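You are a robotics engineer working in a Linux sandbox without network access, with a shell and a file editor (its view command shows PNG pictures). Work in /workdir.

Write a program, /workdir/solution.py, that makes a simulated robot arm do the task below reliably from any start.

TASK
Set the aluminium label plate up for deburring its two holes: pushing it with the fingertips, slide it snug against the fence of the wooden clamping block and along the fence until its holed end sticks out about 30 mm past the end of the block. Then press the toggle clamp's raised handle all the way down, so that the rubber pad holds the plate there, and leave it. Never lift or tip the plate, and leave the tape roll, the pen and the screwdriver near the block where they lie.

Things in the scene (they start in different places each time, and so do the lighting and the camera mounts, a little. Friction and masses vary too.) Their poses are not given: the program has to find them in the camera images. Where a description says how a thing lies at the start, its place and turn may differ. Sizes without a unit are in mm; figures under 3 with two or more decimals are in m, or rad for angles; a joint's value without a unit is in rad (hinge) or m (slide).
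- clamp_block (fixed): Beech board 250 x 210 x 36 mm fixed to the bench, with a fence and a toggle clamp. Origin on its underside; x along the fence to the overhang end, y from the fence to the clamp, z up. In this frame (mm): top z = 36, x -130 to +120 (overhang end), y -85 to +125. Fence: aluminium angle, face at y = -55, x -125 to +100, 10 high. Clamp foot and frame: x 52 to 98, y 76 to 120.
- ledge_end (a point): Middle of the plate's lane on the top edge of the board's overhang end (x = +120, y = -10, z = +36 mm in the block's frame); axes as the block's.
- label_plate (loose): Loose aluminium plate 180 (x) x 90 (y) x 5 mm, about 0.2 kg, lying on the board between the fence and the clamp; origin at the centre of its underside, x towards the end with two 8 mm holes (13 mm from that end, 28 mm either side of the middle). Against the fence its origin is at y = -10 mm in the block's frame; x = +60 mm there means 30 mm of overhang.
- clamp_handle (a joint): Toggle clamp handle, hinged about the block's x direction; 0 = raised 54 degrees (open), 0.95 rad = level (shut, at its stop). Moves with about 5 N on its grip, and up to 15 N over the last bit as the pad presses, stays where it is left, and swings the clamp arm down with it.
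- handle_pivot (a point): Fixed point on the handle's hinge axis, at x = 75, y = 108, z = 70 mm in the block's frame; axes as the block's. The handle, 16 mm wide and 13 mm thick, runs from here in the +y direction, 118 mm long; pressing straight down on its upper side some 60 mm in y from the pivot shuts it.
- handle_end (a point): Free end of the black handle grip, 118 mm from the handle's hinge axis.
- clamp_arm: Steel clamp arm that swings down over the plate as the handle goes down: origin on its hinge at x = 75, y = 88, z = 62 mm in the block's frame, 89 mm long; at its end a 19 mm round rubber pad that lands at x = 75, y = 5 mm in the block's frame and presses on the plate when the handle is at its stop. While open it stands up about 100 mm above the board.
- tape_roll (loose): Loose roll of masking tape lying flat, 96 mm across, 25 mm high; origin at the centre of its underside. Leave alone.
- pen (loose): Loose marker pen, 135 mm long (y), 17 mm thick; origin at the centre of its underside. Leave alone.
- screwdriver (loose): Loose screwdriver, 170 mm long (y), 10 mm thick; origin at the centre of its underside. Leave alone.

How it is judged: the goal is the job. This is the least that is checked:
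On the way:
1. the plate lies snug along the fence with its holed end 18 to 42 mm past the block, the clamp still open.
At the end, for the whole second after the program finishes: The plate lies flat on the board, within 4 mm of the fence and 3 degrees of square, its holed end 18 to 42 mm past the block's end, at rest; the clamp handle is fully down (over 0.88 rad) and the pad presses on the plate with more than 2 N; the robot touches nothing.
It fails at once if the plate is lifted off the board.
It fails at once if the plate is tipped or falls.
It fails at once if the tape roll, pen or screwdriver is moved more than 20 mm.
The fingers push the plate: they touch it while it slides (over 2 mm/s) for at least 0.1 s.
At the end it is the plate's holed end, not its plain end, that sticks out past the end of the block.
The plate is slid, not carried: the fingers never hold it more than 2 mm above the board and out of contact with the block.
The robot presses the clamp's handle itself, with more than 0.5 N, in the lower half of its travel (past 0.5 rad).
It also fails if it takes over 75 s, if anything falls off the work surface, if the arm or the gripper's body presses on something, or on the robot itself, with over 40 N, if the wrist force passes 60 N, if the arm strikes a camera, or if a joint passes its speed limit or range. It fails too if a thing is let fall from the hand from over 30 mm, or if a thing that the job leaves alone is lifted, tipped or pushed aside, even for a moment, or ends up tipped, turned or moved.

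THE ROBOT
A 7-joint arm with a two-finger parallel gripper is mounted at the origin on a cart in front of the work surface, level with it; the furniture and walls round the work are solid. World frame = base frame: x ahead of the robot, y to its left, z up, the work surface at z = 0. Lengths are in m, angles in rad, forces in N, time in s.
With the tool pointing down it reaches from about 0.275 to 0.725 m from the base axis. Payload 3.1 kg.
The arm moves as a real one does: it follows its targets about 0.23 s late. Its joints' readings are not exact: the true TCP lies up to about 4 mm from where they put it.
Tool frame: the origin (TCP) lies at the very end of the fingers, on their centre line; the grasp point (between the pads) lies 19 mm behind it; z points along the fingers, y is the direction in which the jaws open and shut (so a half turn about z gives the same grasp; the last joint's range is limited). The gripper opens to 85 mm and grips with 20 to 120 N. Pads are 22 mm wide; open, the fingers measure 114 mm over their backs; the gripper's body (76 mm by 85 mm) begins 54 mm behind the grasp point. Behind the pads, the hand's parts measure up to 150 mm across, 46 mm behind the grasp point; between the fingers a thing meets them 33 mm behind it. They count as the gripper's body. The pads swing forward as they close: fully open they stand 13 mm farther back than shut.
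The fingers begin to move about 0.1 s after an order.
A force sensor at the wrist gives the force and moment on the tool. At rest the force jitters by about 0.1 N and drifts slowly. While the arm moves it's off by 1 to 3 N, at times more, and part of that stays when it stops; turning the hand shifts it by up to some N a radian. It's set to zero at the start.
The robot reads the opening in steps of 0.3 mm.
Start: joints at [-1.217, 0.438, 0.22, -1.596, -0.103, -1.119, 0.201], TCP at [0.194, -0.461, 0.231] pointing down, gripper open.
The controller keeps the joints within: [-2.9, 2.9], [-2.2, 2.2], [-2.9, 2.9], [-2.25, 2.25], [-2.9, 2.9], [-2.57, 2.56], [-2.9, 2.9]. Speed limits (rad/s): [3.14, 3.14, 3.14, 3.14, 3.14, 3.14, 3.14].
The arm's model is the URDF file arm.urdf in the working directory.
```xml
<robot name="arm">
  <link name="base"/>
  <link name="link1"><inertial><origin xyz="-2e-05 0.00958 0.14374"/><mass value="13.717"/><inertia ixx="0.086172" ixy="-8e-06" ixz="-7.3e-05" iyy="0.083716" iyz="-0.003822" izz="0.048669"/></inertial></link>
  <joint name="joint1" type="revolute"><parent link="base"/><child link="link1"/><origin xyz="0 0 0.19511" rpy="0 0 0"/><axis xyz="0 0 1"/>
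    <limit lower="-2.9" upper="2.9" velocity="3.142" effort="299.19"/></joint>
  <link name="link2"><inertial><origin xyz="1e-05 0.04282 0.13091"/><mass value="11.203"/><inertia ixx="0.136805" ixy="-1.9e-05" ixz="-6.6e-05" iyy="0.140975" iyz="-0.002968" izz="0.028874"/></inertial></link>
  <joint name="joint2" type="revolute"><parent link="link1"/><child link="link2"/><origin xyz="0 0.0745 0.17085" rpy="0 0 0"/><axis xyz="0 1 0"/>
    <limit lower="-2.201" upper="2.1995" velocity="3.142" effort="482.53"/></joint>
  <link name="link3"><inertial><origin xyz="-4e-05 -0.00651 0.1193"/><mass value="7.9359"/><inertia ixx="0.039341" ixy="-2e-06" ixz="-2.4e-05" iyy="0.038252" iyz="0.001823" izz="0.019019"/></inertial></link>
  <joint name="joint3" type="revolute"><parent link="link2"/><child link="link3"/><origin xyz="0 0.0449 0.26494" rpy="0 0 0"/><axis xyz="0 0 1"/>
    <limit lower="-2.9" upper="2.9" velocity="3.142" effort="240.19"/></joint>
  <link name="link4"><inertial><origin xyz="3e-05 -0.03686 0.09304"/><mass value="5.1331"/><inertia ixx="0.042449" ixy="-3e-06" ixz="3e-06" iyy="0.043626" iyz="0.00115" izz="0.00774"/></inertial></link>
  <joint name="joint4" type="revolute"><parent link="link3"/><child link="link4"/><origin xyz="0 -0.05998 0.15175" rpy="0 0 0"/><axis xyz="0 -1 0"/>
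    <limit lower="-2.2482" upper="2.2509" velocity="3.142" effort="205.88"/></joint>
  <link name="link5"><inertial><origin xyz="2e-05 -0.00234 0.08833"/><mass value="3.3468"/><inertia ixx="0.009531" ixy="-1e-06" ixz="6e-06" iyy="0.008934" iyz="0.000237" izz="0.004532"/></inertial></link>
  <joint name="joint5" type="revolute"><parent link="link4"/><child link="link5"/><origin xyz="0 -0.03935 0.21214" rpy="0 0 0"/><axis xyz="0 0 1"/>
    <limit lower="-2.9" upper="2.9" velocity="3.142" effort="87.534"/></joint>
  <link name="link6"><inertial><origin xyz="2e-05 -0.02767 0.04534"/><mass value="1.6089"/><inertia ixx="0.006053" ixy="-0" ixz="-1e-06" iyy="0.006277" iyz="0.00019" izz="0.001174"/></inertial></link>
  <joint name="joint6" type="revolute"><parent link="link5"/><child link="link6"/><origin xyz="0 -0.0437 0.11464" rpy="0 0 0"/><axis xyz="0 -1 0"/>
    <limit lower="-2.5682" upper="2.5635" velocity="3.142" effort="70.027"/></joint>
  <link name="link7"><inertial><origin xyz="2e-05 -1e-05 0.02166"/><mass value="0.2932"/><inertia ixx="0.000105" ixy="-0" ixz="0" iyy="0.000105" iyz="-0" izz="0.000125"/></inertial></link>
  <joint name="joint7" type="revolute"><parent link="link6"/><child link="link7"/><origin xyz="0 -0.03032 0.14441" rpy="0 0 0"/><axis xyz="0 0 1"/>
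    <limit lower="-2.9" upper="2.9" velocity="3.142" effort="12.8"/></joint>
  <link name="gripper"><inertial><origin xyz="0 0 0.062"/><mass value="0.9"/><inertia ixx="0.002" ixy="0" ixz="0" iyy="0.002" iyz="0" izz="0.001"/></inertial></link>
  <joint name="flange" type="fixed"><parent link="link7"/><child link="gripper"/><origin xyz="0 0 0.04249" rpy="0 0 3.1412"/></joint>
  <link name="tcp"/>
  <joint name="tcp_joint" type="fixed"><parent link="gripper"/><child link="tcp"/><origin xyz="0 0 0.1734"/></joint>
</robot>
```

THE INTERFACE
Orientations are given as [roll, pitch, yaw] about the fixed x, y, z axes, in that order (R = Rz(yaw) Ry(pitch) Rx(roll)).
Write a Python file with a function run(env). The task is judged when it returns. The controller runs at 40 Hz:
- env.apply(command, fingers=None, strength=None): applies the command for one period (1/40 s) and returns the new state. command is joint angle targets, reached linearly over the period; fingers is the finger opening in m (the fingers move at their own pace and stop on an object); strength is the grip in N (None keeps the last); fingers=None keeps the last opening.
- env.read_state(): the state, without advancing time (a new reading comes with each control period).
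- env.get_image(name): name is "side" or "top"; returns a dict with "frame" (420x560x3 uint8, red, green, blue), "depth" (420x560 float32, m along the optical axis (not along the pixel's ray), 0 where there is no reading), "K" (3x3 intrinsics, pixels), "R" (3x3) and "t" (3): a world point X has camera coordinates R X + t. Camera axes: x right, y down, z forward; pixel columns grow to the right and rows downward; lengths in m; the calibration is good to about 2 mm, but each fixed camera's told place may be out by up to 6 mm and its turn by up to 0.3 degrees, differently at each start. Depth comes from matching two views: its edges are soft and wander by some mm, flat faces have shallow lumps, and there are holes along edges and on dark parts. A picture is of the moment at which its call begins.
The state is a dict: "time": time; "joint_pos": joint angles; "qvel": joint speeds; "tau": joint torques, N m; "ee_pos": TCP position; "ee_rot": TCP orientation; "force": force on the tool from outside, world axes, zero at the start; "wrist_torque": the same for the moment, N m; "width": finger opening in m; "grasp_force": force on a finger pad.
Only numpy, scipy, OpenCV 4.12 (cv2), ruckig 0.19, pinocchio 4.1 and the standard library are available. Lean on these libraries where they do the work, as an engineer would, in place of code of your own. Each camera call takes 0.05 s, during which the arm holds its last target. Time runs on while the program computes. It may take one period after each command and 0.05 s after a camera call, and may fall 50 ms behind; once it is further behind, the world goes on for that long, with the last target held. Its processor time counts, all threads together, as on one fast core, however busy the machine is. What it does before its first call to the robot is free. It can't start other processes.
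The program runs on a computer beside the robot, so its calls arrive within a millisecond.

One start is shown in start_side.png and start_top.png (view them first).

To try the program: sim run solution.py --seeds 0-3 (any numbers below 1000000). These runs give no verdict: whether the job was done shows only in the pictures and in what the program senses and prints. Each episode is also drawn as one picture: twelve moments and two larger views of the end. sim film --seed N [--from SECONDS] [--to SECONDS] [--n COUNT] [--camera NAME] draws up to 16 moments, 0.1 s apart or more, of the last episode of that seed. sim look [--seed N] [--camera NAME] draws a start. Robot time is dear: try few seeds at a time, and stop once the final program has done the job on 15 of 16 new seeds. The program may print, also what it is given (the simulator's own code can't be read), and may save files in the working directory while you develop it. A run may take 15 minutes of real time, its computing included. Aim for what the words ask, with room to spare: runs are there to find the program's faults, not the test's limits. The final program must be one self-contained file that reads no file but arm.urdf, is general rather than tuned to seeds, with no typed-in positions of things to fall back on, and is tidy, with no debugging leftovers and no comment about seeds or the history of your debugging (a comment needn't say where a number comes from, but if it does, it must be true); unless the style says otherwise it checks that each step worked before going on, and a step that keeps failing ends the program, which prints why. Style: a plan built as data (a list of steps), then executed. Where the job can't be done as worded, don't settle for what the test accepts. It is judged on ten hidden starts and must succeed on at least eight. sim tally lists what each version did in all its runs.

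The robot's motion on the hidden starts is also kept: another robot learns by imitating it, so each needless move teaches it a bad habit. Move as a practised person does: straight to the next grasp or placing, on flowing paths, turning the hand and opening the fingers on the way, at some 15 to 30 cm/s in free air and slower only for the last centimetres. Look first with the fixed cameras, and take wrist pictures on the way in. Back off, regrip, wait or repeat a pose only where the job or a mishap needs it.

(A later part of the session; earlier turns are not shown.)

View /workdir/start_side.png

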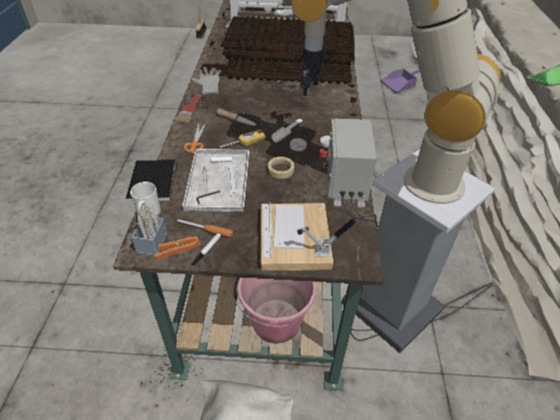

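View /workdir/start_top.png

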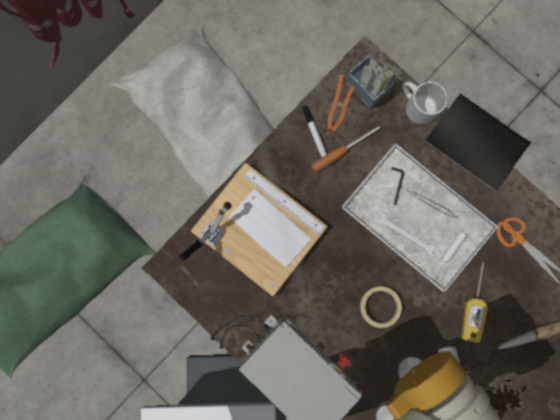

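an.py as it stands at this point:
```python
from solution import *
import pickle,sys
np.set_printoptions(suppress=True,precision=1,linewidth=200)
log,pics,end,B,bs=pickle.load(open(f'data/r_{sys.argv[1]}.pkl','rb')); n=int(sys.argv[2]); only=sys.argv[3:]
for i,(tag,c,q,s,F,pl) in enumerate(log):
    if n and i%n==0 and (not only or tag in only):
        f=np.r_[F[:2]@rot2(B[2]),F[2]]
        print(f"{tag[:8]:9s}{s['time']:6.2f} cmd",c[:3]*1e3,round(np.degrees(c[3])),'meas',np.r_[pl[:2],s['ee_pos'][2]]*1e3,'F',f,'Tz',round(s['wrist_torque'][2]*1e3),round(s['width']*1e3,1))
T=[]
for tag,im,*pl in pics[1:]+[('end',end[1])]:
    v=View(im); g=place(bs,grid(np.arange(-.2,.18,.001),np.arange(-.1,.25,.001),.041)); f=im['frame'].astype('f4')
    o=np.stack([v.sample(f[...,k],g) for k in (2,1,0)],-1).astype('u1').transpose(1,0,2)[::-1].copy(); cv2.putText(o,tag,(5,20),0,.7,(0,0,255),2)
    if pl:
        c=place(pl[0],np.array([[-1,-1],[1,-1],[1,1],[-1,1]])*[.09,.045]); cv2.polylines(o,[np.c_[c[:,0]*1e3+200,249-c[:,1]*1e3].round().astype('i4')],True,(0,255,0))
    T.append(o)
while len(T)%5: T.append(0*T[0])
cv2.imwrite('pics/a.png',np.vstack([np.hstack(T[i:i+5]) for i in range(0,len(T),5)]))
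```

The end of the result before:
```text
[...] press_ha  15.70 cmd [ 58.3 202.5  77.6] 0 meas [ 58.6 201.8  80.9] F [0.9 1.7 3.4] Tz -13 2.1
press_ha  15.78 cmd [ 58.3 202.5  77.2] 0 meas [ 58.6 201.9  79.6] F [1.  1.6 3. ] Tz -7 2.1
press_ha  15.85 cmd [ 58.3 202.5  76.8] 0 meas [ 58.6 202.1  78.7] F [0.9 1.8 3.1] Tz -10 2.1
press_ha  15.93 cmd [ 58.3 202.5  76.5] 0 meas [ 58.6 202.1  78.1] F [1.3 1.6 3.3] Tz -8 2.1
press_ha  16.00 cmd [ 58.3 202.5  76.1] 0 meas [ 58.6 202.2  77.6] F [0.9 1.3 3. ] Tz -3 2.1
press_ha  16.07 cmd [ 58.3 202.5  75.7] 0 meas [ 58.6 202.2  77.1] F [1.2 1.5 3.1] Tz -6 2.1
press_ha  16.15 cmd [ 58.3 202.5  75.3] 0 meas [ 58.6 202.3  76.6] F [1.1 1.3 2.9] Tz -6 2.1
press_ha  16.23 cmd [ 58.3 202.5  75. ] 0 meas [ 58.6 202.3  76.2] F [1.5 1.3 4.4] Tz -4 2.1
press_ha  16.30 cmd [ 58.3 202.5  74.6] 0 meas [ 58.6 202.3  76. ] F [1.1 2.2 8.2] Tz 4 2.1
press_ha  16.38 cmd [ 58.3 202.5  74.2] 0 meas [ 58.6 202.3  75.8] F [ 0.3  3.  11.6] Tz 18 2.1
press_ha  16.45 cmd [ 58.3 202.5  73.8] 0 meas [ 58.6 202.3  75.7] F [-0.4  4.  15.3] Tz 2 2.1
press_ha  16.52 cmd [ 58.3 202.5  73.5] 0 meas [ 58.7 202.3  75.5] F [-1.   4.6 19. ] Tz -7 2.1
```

```bash
cd /workdir; sim run solution.py --seeds 100-105 --film
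```

```text
seed 100: ran (12.36 s, 0.06 s of it while the program computed)
  peaks (forces smoothed over 0.04 s; joint_speed as a share of its limit): {'wrist_N': 27.22, 'joint_speed': 0.21}
  printed:
    Done: the clamp is shut and the plate overhangs by 27 mm, 0.7 mm off the fence and 0.2 degrees off square.
seed 101: ran (12.41 s, 0.08 s of it while the program computed)
  peaks (forces smoothed over 0.04 s; joint_speed as a share of its limit): {'wrist_N': 30.81, 'joint_speed': 0.28}
  printed:
    Done: the clamp is shut and the plate overhangs by 30 mm, 1.3 mm off the fence and 0.1 degrees off square.
seed 102: ran (12.63 s, 0.08 s of it while the program computed)
  peaks (forces smoothed over 0.04 s; joint_speed as a share of its limit): {'wrist_N': 28.96, 'joint_speed': 0.24}
  printed:
    Done: the clamp is shut and the plate overhangs by 32 mm, 0.8 mm off the fence and 0.1 degrees off square.
seed 103: ran (12.1 s, 0.07 s of it while the program computed)
  peaks (forces smoothed over 0.04 s; joint_speed as a share of its limit): {'wrist_N': 31.12, 'joint_speed': 0.34}
  printed:
    Done: the clamp is shut and the plate overhangs by 29 mm, 1.0 mm off the fence and 0.1 degrees off square.
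seed 104: ran (12.72 s, 0.07 s of it while the program computed)
  peaks (forces smoothed over 0.04 s; joint_speed as a share of its limit): {'wrist_N': 28.68, 'joint_speed': 0.19}
  printed:
    Done: the clamp is shut and the plate overhangs by 30 mm, 0.7 mm off the fence and 0.2 degrees off square.
seed 105: ran (12.62 s, 0.05 s of it while the program computed)
  peaks (forces smoothed over 0.04 s; joint_speed as a share of its limit): {'wrist_N': 30.23, 'joint_speed': 0.2}
  printed:
    Done: the clamp is shut and the plate overhangs by 31 mm, 0.5 mm off the fence and 0.0 degrees off square.
seed 100 drawn, picture: /workdir/pics/film_22_100.png
seed 101 drawn, picture: /workdir/pics/film_22_101.png
seed 102 drawn, picture: /workdir/pics/film_22_102.png
seed 103 drawn, picture: /workdir/pics/film_22_103.png
seed 104 drawn, picture: /workdir/pics/film_22_104.png
seed 105 drawn, picture: /workdir/pics/film_22_105.png
6 run
```

View /workdir/pics/film_22_101.png

```bash
cd /workdir; cat > sheet.py <<'E'
import cv2,sys,numpy as np
T=[]
for f in sys.argv[1:]:
    im=cv2.imread(f); h=im.shape[0]-450
    a=cv2.resize(im[h+130:h+360,130:360],None,fx=1.4,fy=1.4,interpolation=2); b=cv2.resize(im[h+190:h+330,830:1010],(414,322),interpolation=2)
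    c=cv2.resize(im[90:160,110:200],(414,322),interpolation=2)
    o=np.hstack([a,b]); cv2.putText(o,f.split('_')[-1][:-4],(5,22),0,.8,(0,0,255),2); T.append(o)
while len(T)%2: T.append(0*T[0])
cv2.imwrite('pics/a.png',np.vstack([np.hstack(T[i:i+2]) for i in range(0,len(T),2)]))
E
python sheet.py pics/film_22_*
```

View /workdir/pics/a.png

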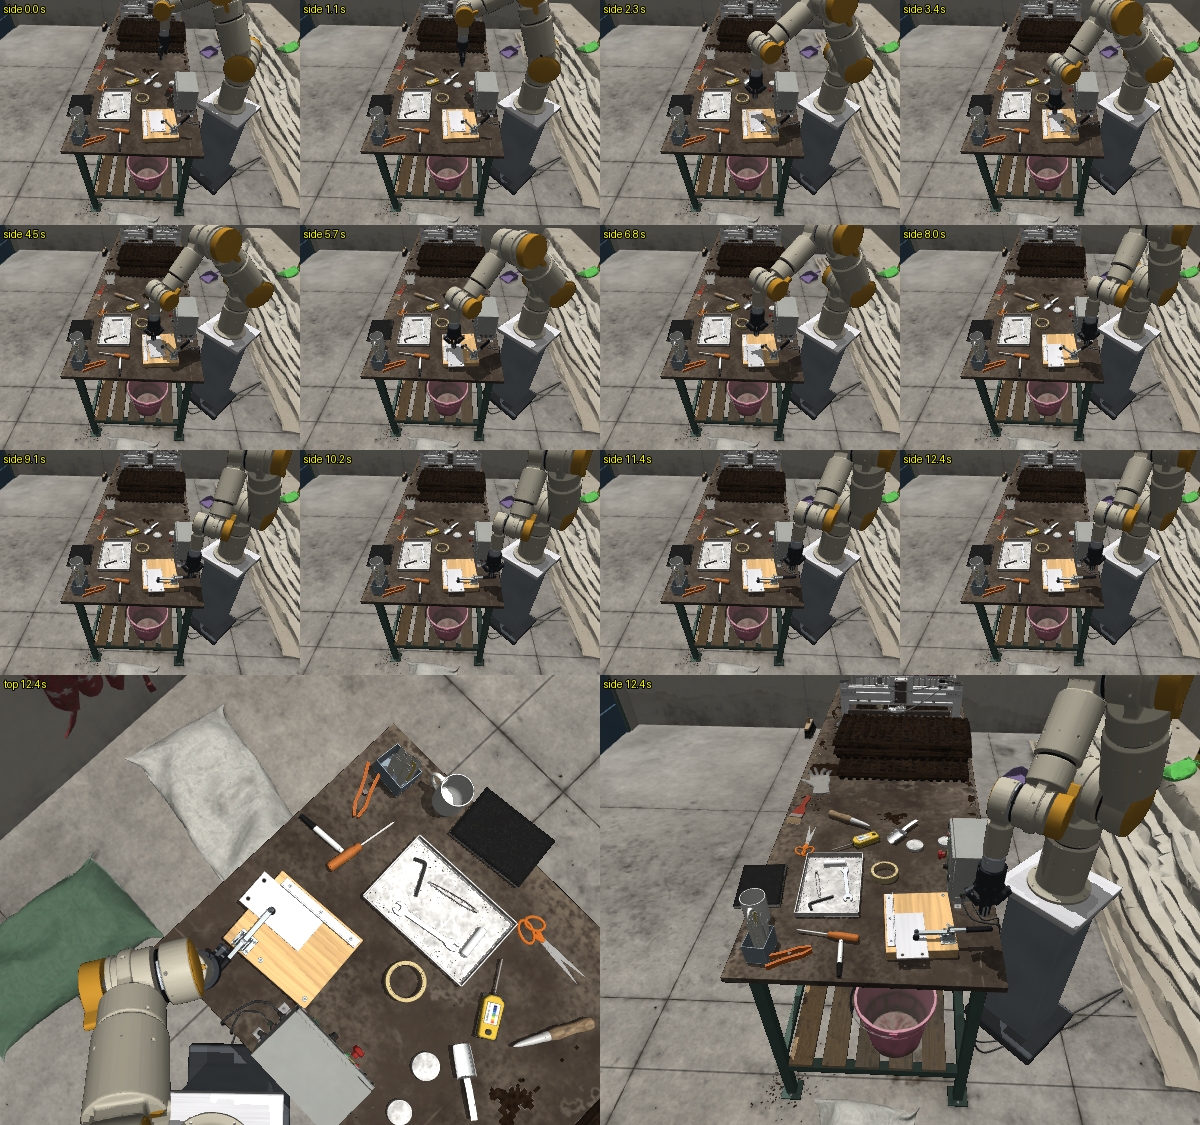

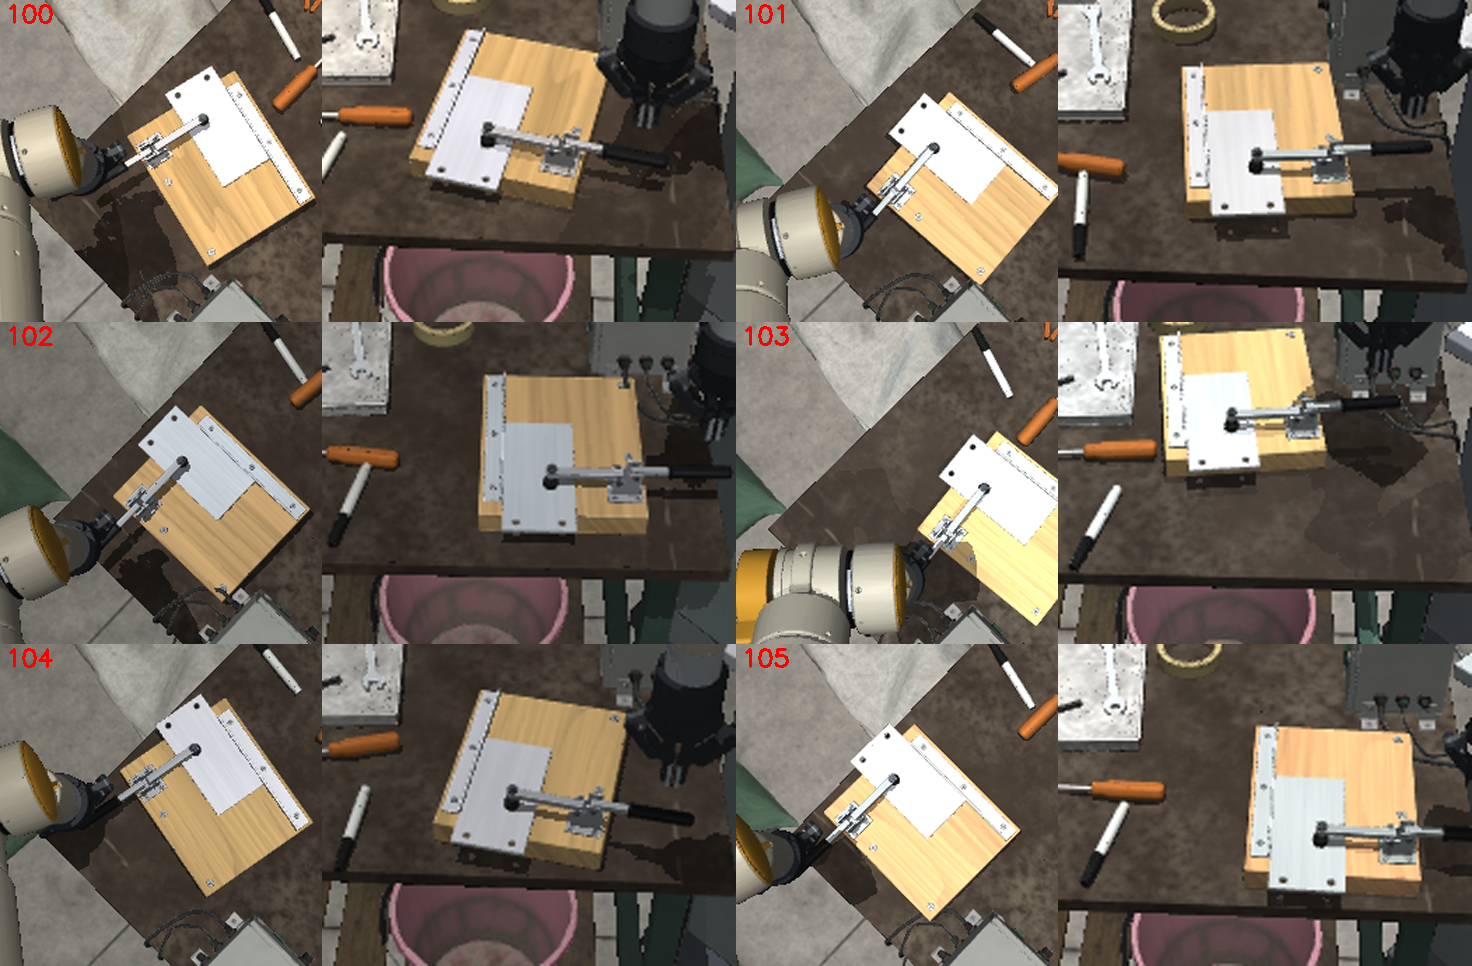

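```bash
cd /workdir; for s in $(seq 106 129); do sim look --seed $s --camera top >/dev/null; done; ls pics | grep look | head -30 | tr '\n' ' '; python - <<'E'
import cv2,numpy as np,glob
T=[]
for s in range(106,130):
    im=cv2.imread(glob.glob(f'/workdir/pics/look_{s}*')[0]); o=cv2.resize(im[130:340,150:370],None,fx=1.4,fy=1.4,interpolation=2); cv2.putText(o,str(s),(5,22),0,.8,(0,0,255),2); T.append(o)
cv2.imwrite('/workdir/pics/a.png',np.vstack([np.hstack(T[i:i+6]) for i in range(0,24,6)]))
E
```

View /workdir/pics/a.png

```text
look_1.png look_10.png look_11.png look_12.png look_13.png look_14.png look_15.png look_16.png look_17.png look_18.png look_19.png look_2.png look_20.png look_21.png look_22.png look_23.png look_24.png look_25.png look_26.png look_27.png look_3.png look_4.png look_5.png look_6.png look_7.png look_8.png look_9.png 
Traceback (most recent call last):
  File "<stdin>", line 4, in <module>
IndexError: list index out of range
```

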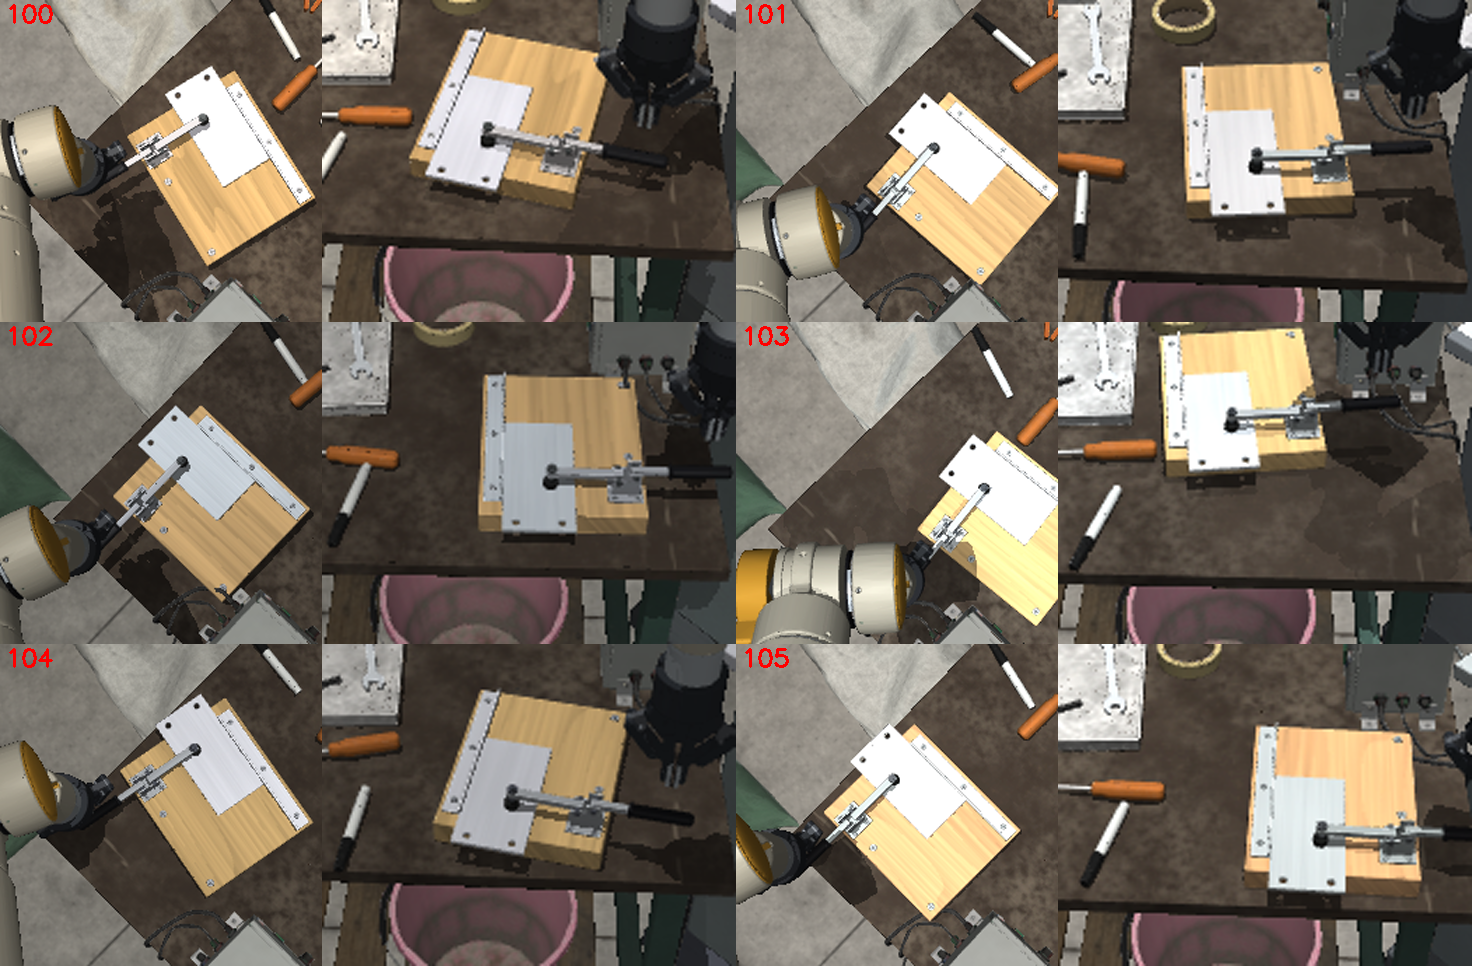

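```bash
cd /workdir; python - <<'E'
import cv2,numpy as np,glob
T=[]
for s in range(106,130):
    im=cv2.imread(f'/workdir/pics/look_{s-102}.png'); o=cv2.resize(im[130:340,150:370],None,fx=1.4,fy=1.4,interpolation=2); cv2.putText(o,str(s),(5,22),0,.8,(0,0,255),2); T.append(o)
cv2.imwrite('/workdir/pics/a.png',np.vstack([np.hstack(T[i:i+6]) for i in range(0,24,6)]))
E
```

View /workdir/pics/a.png

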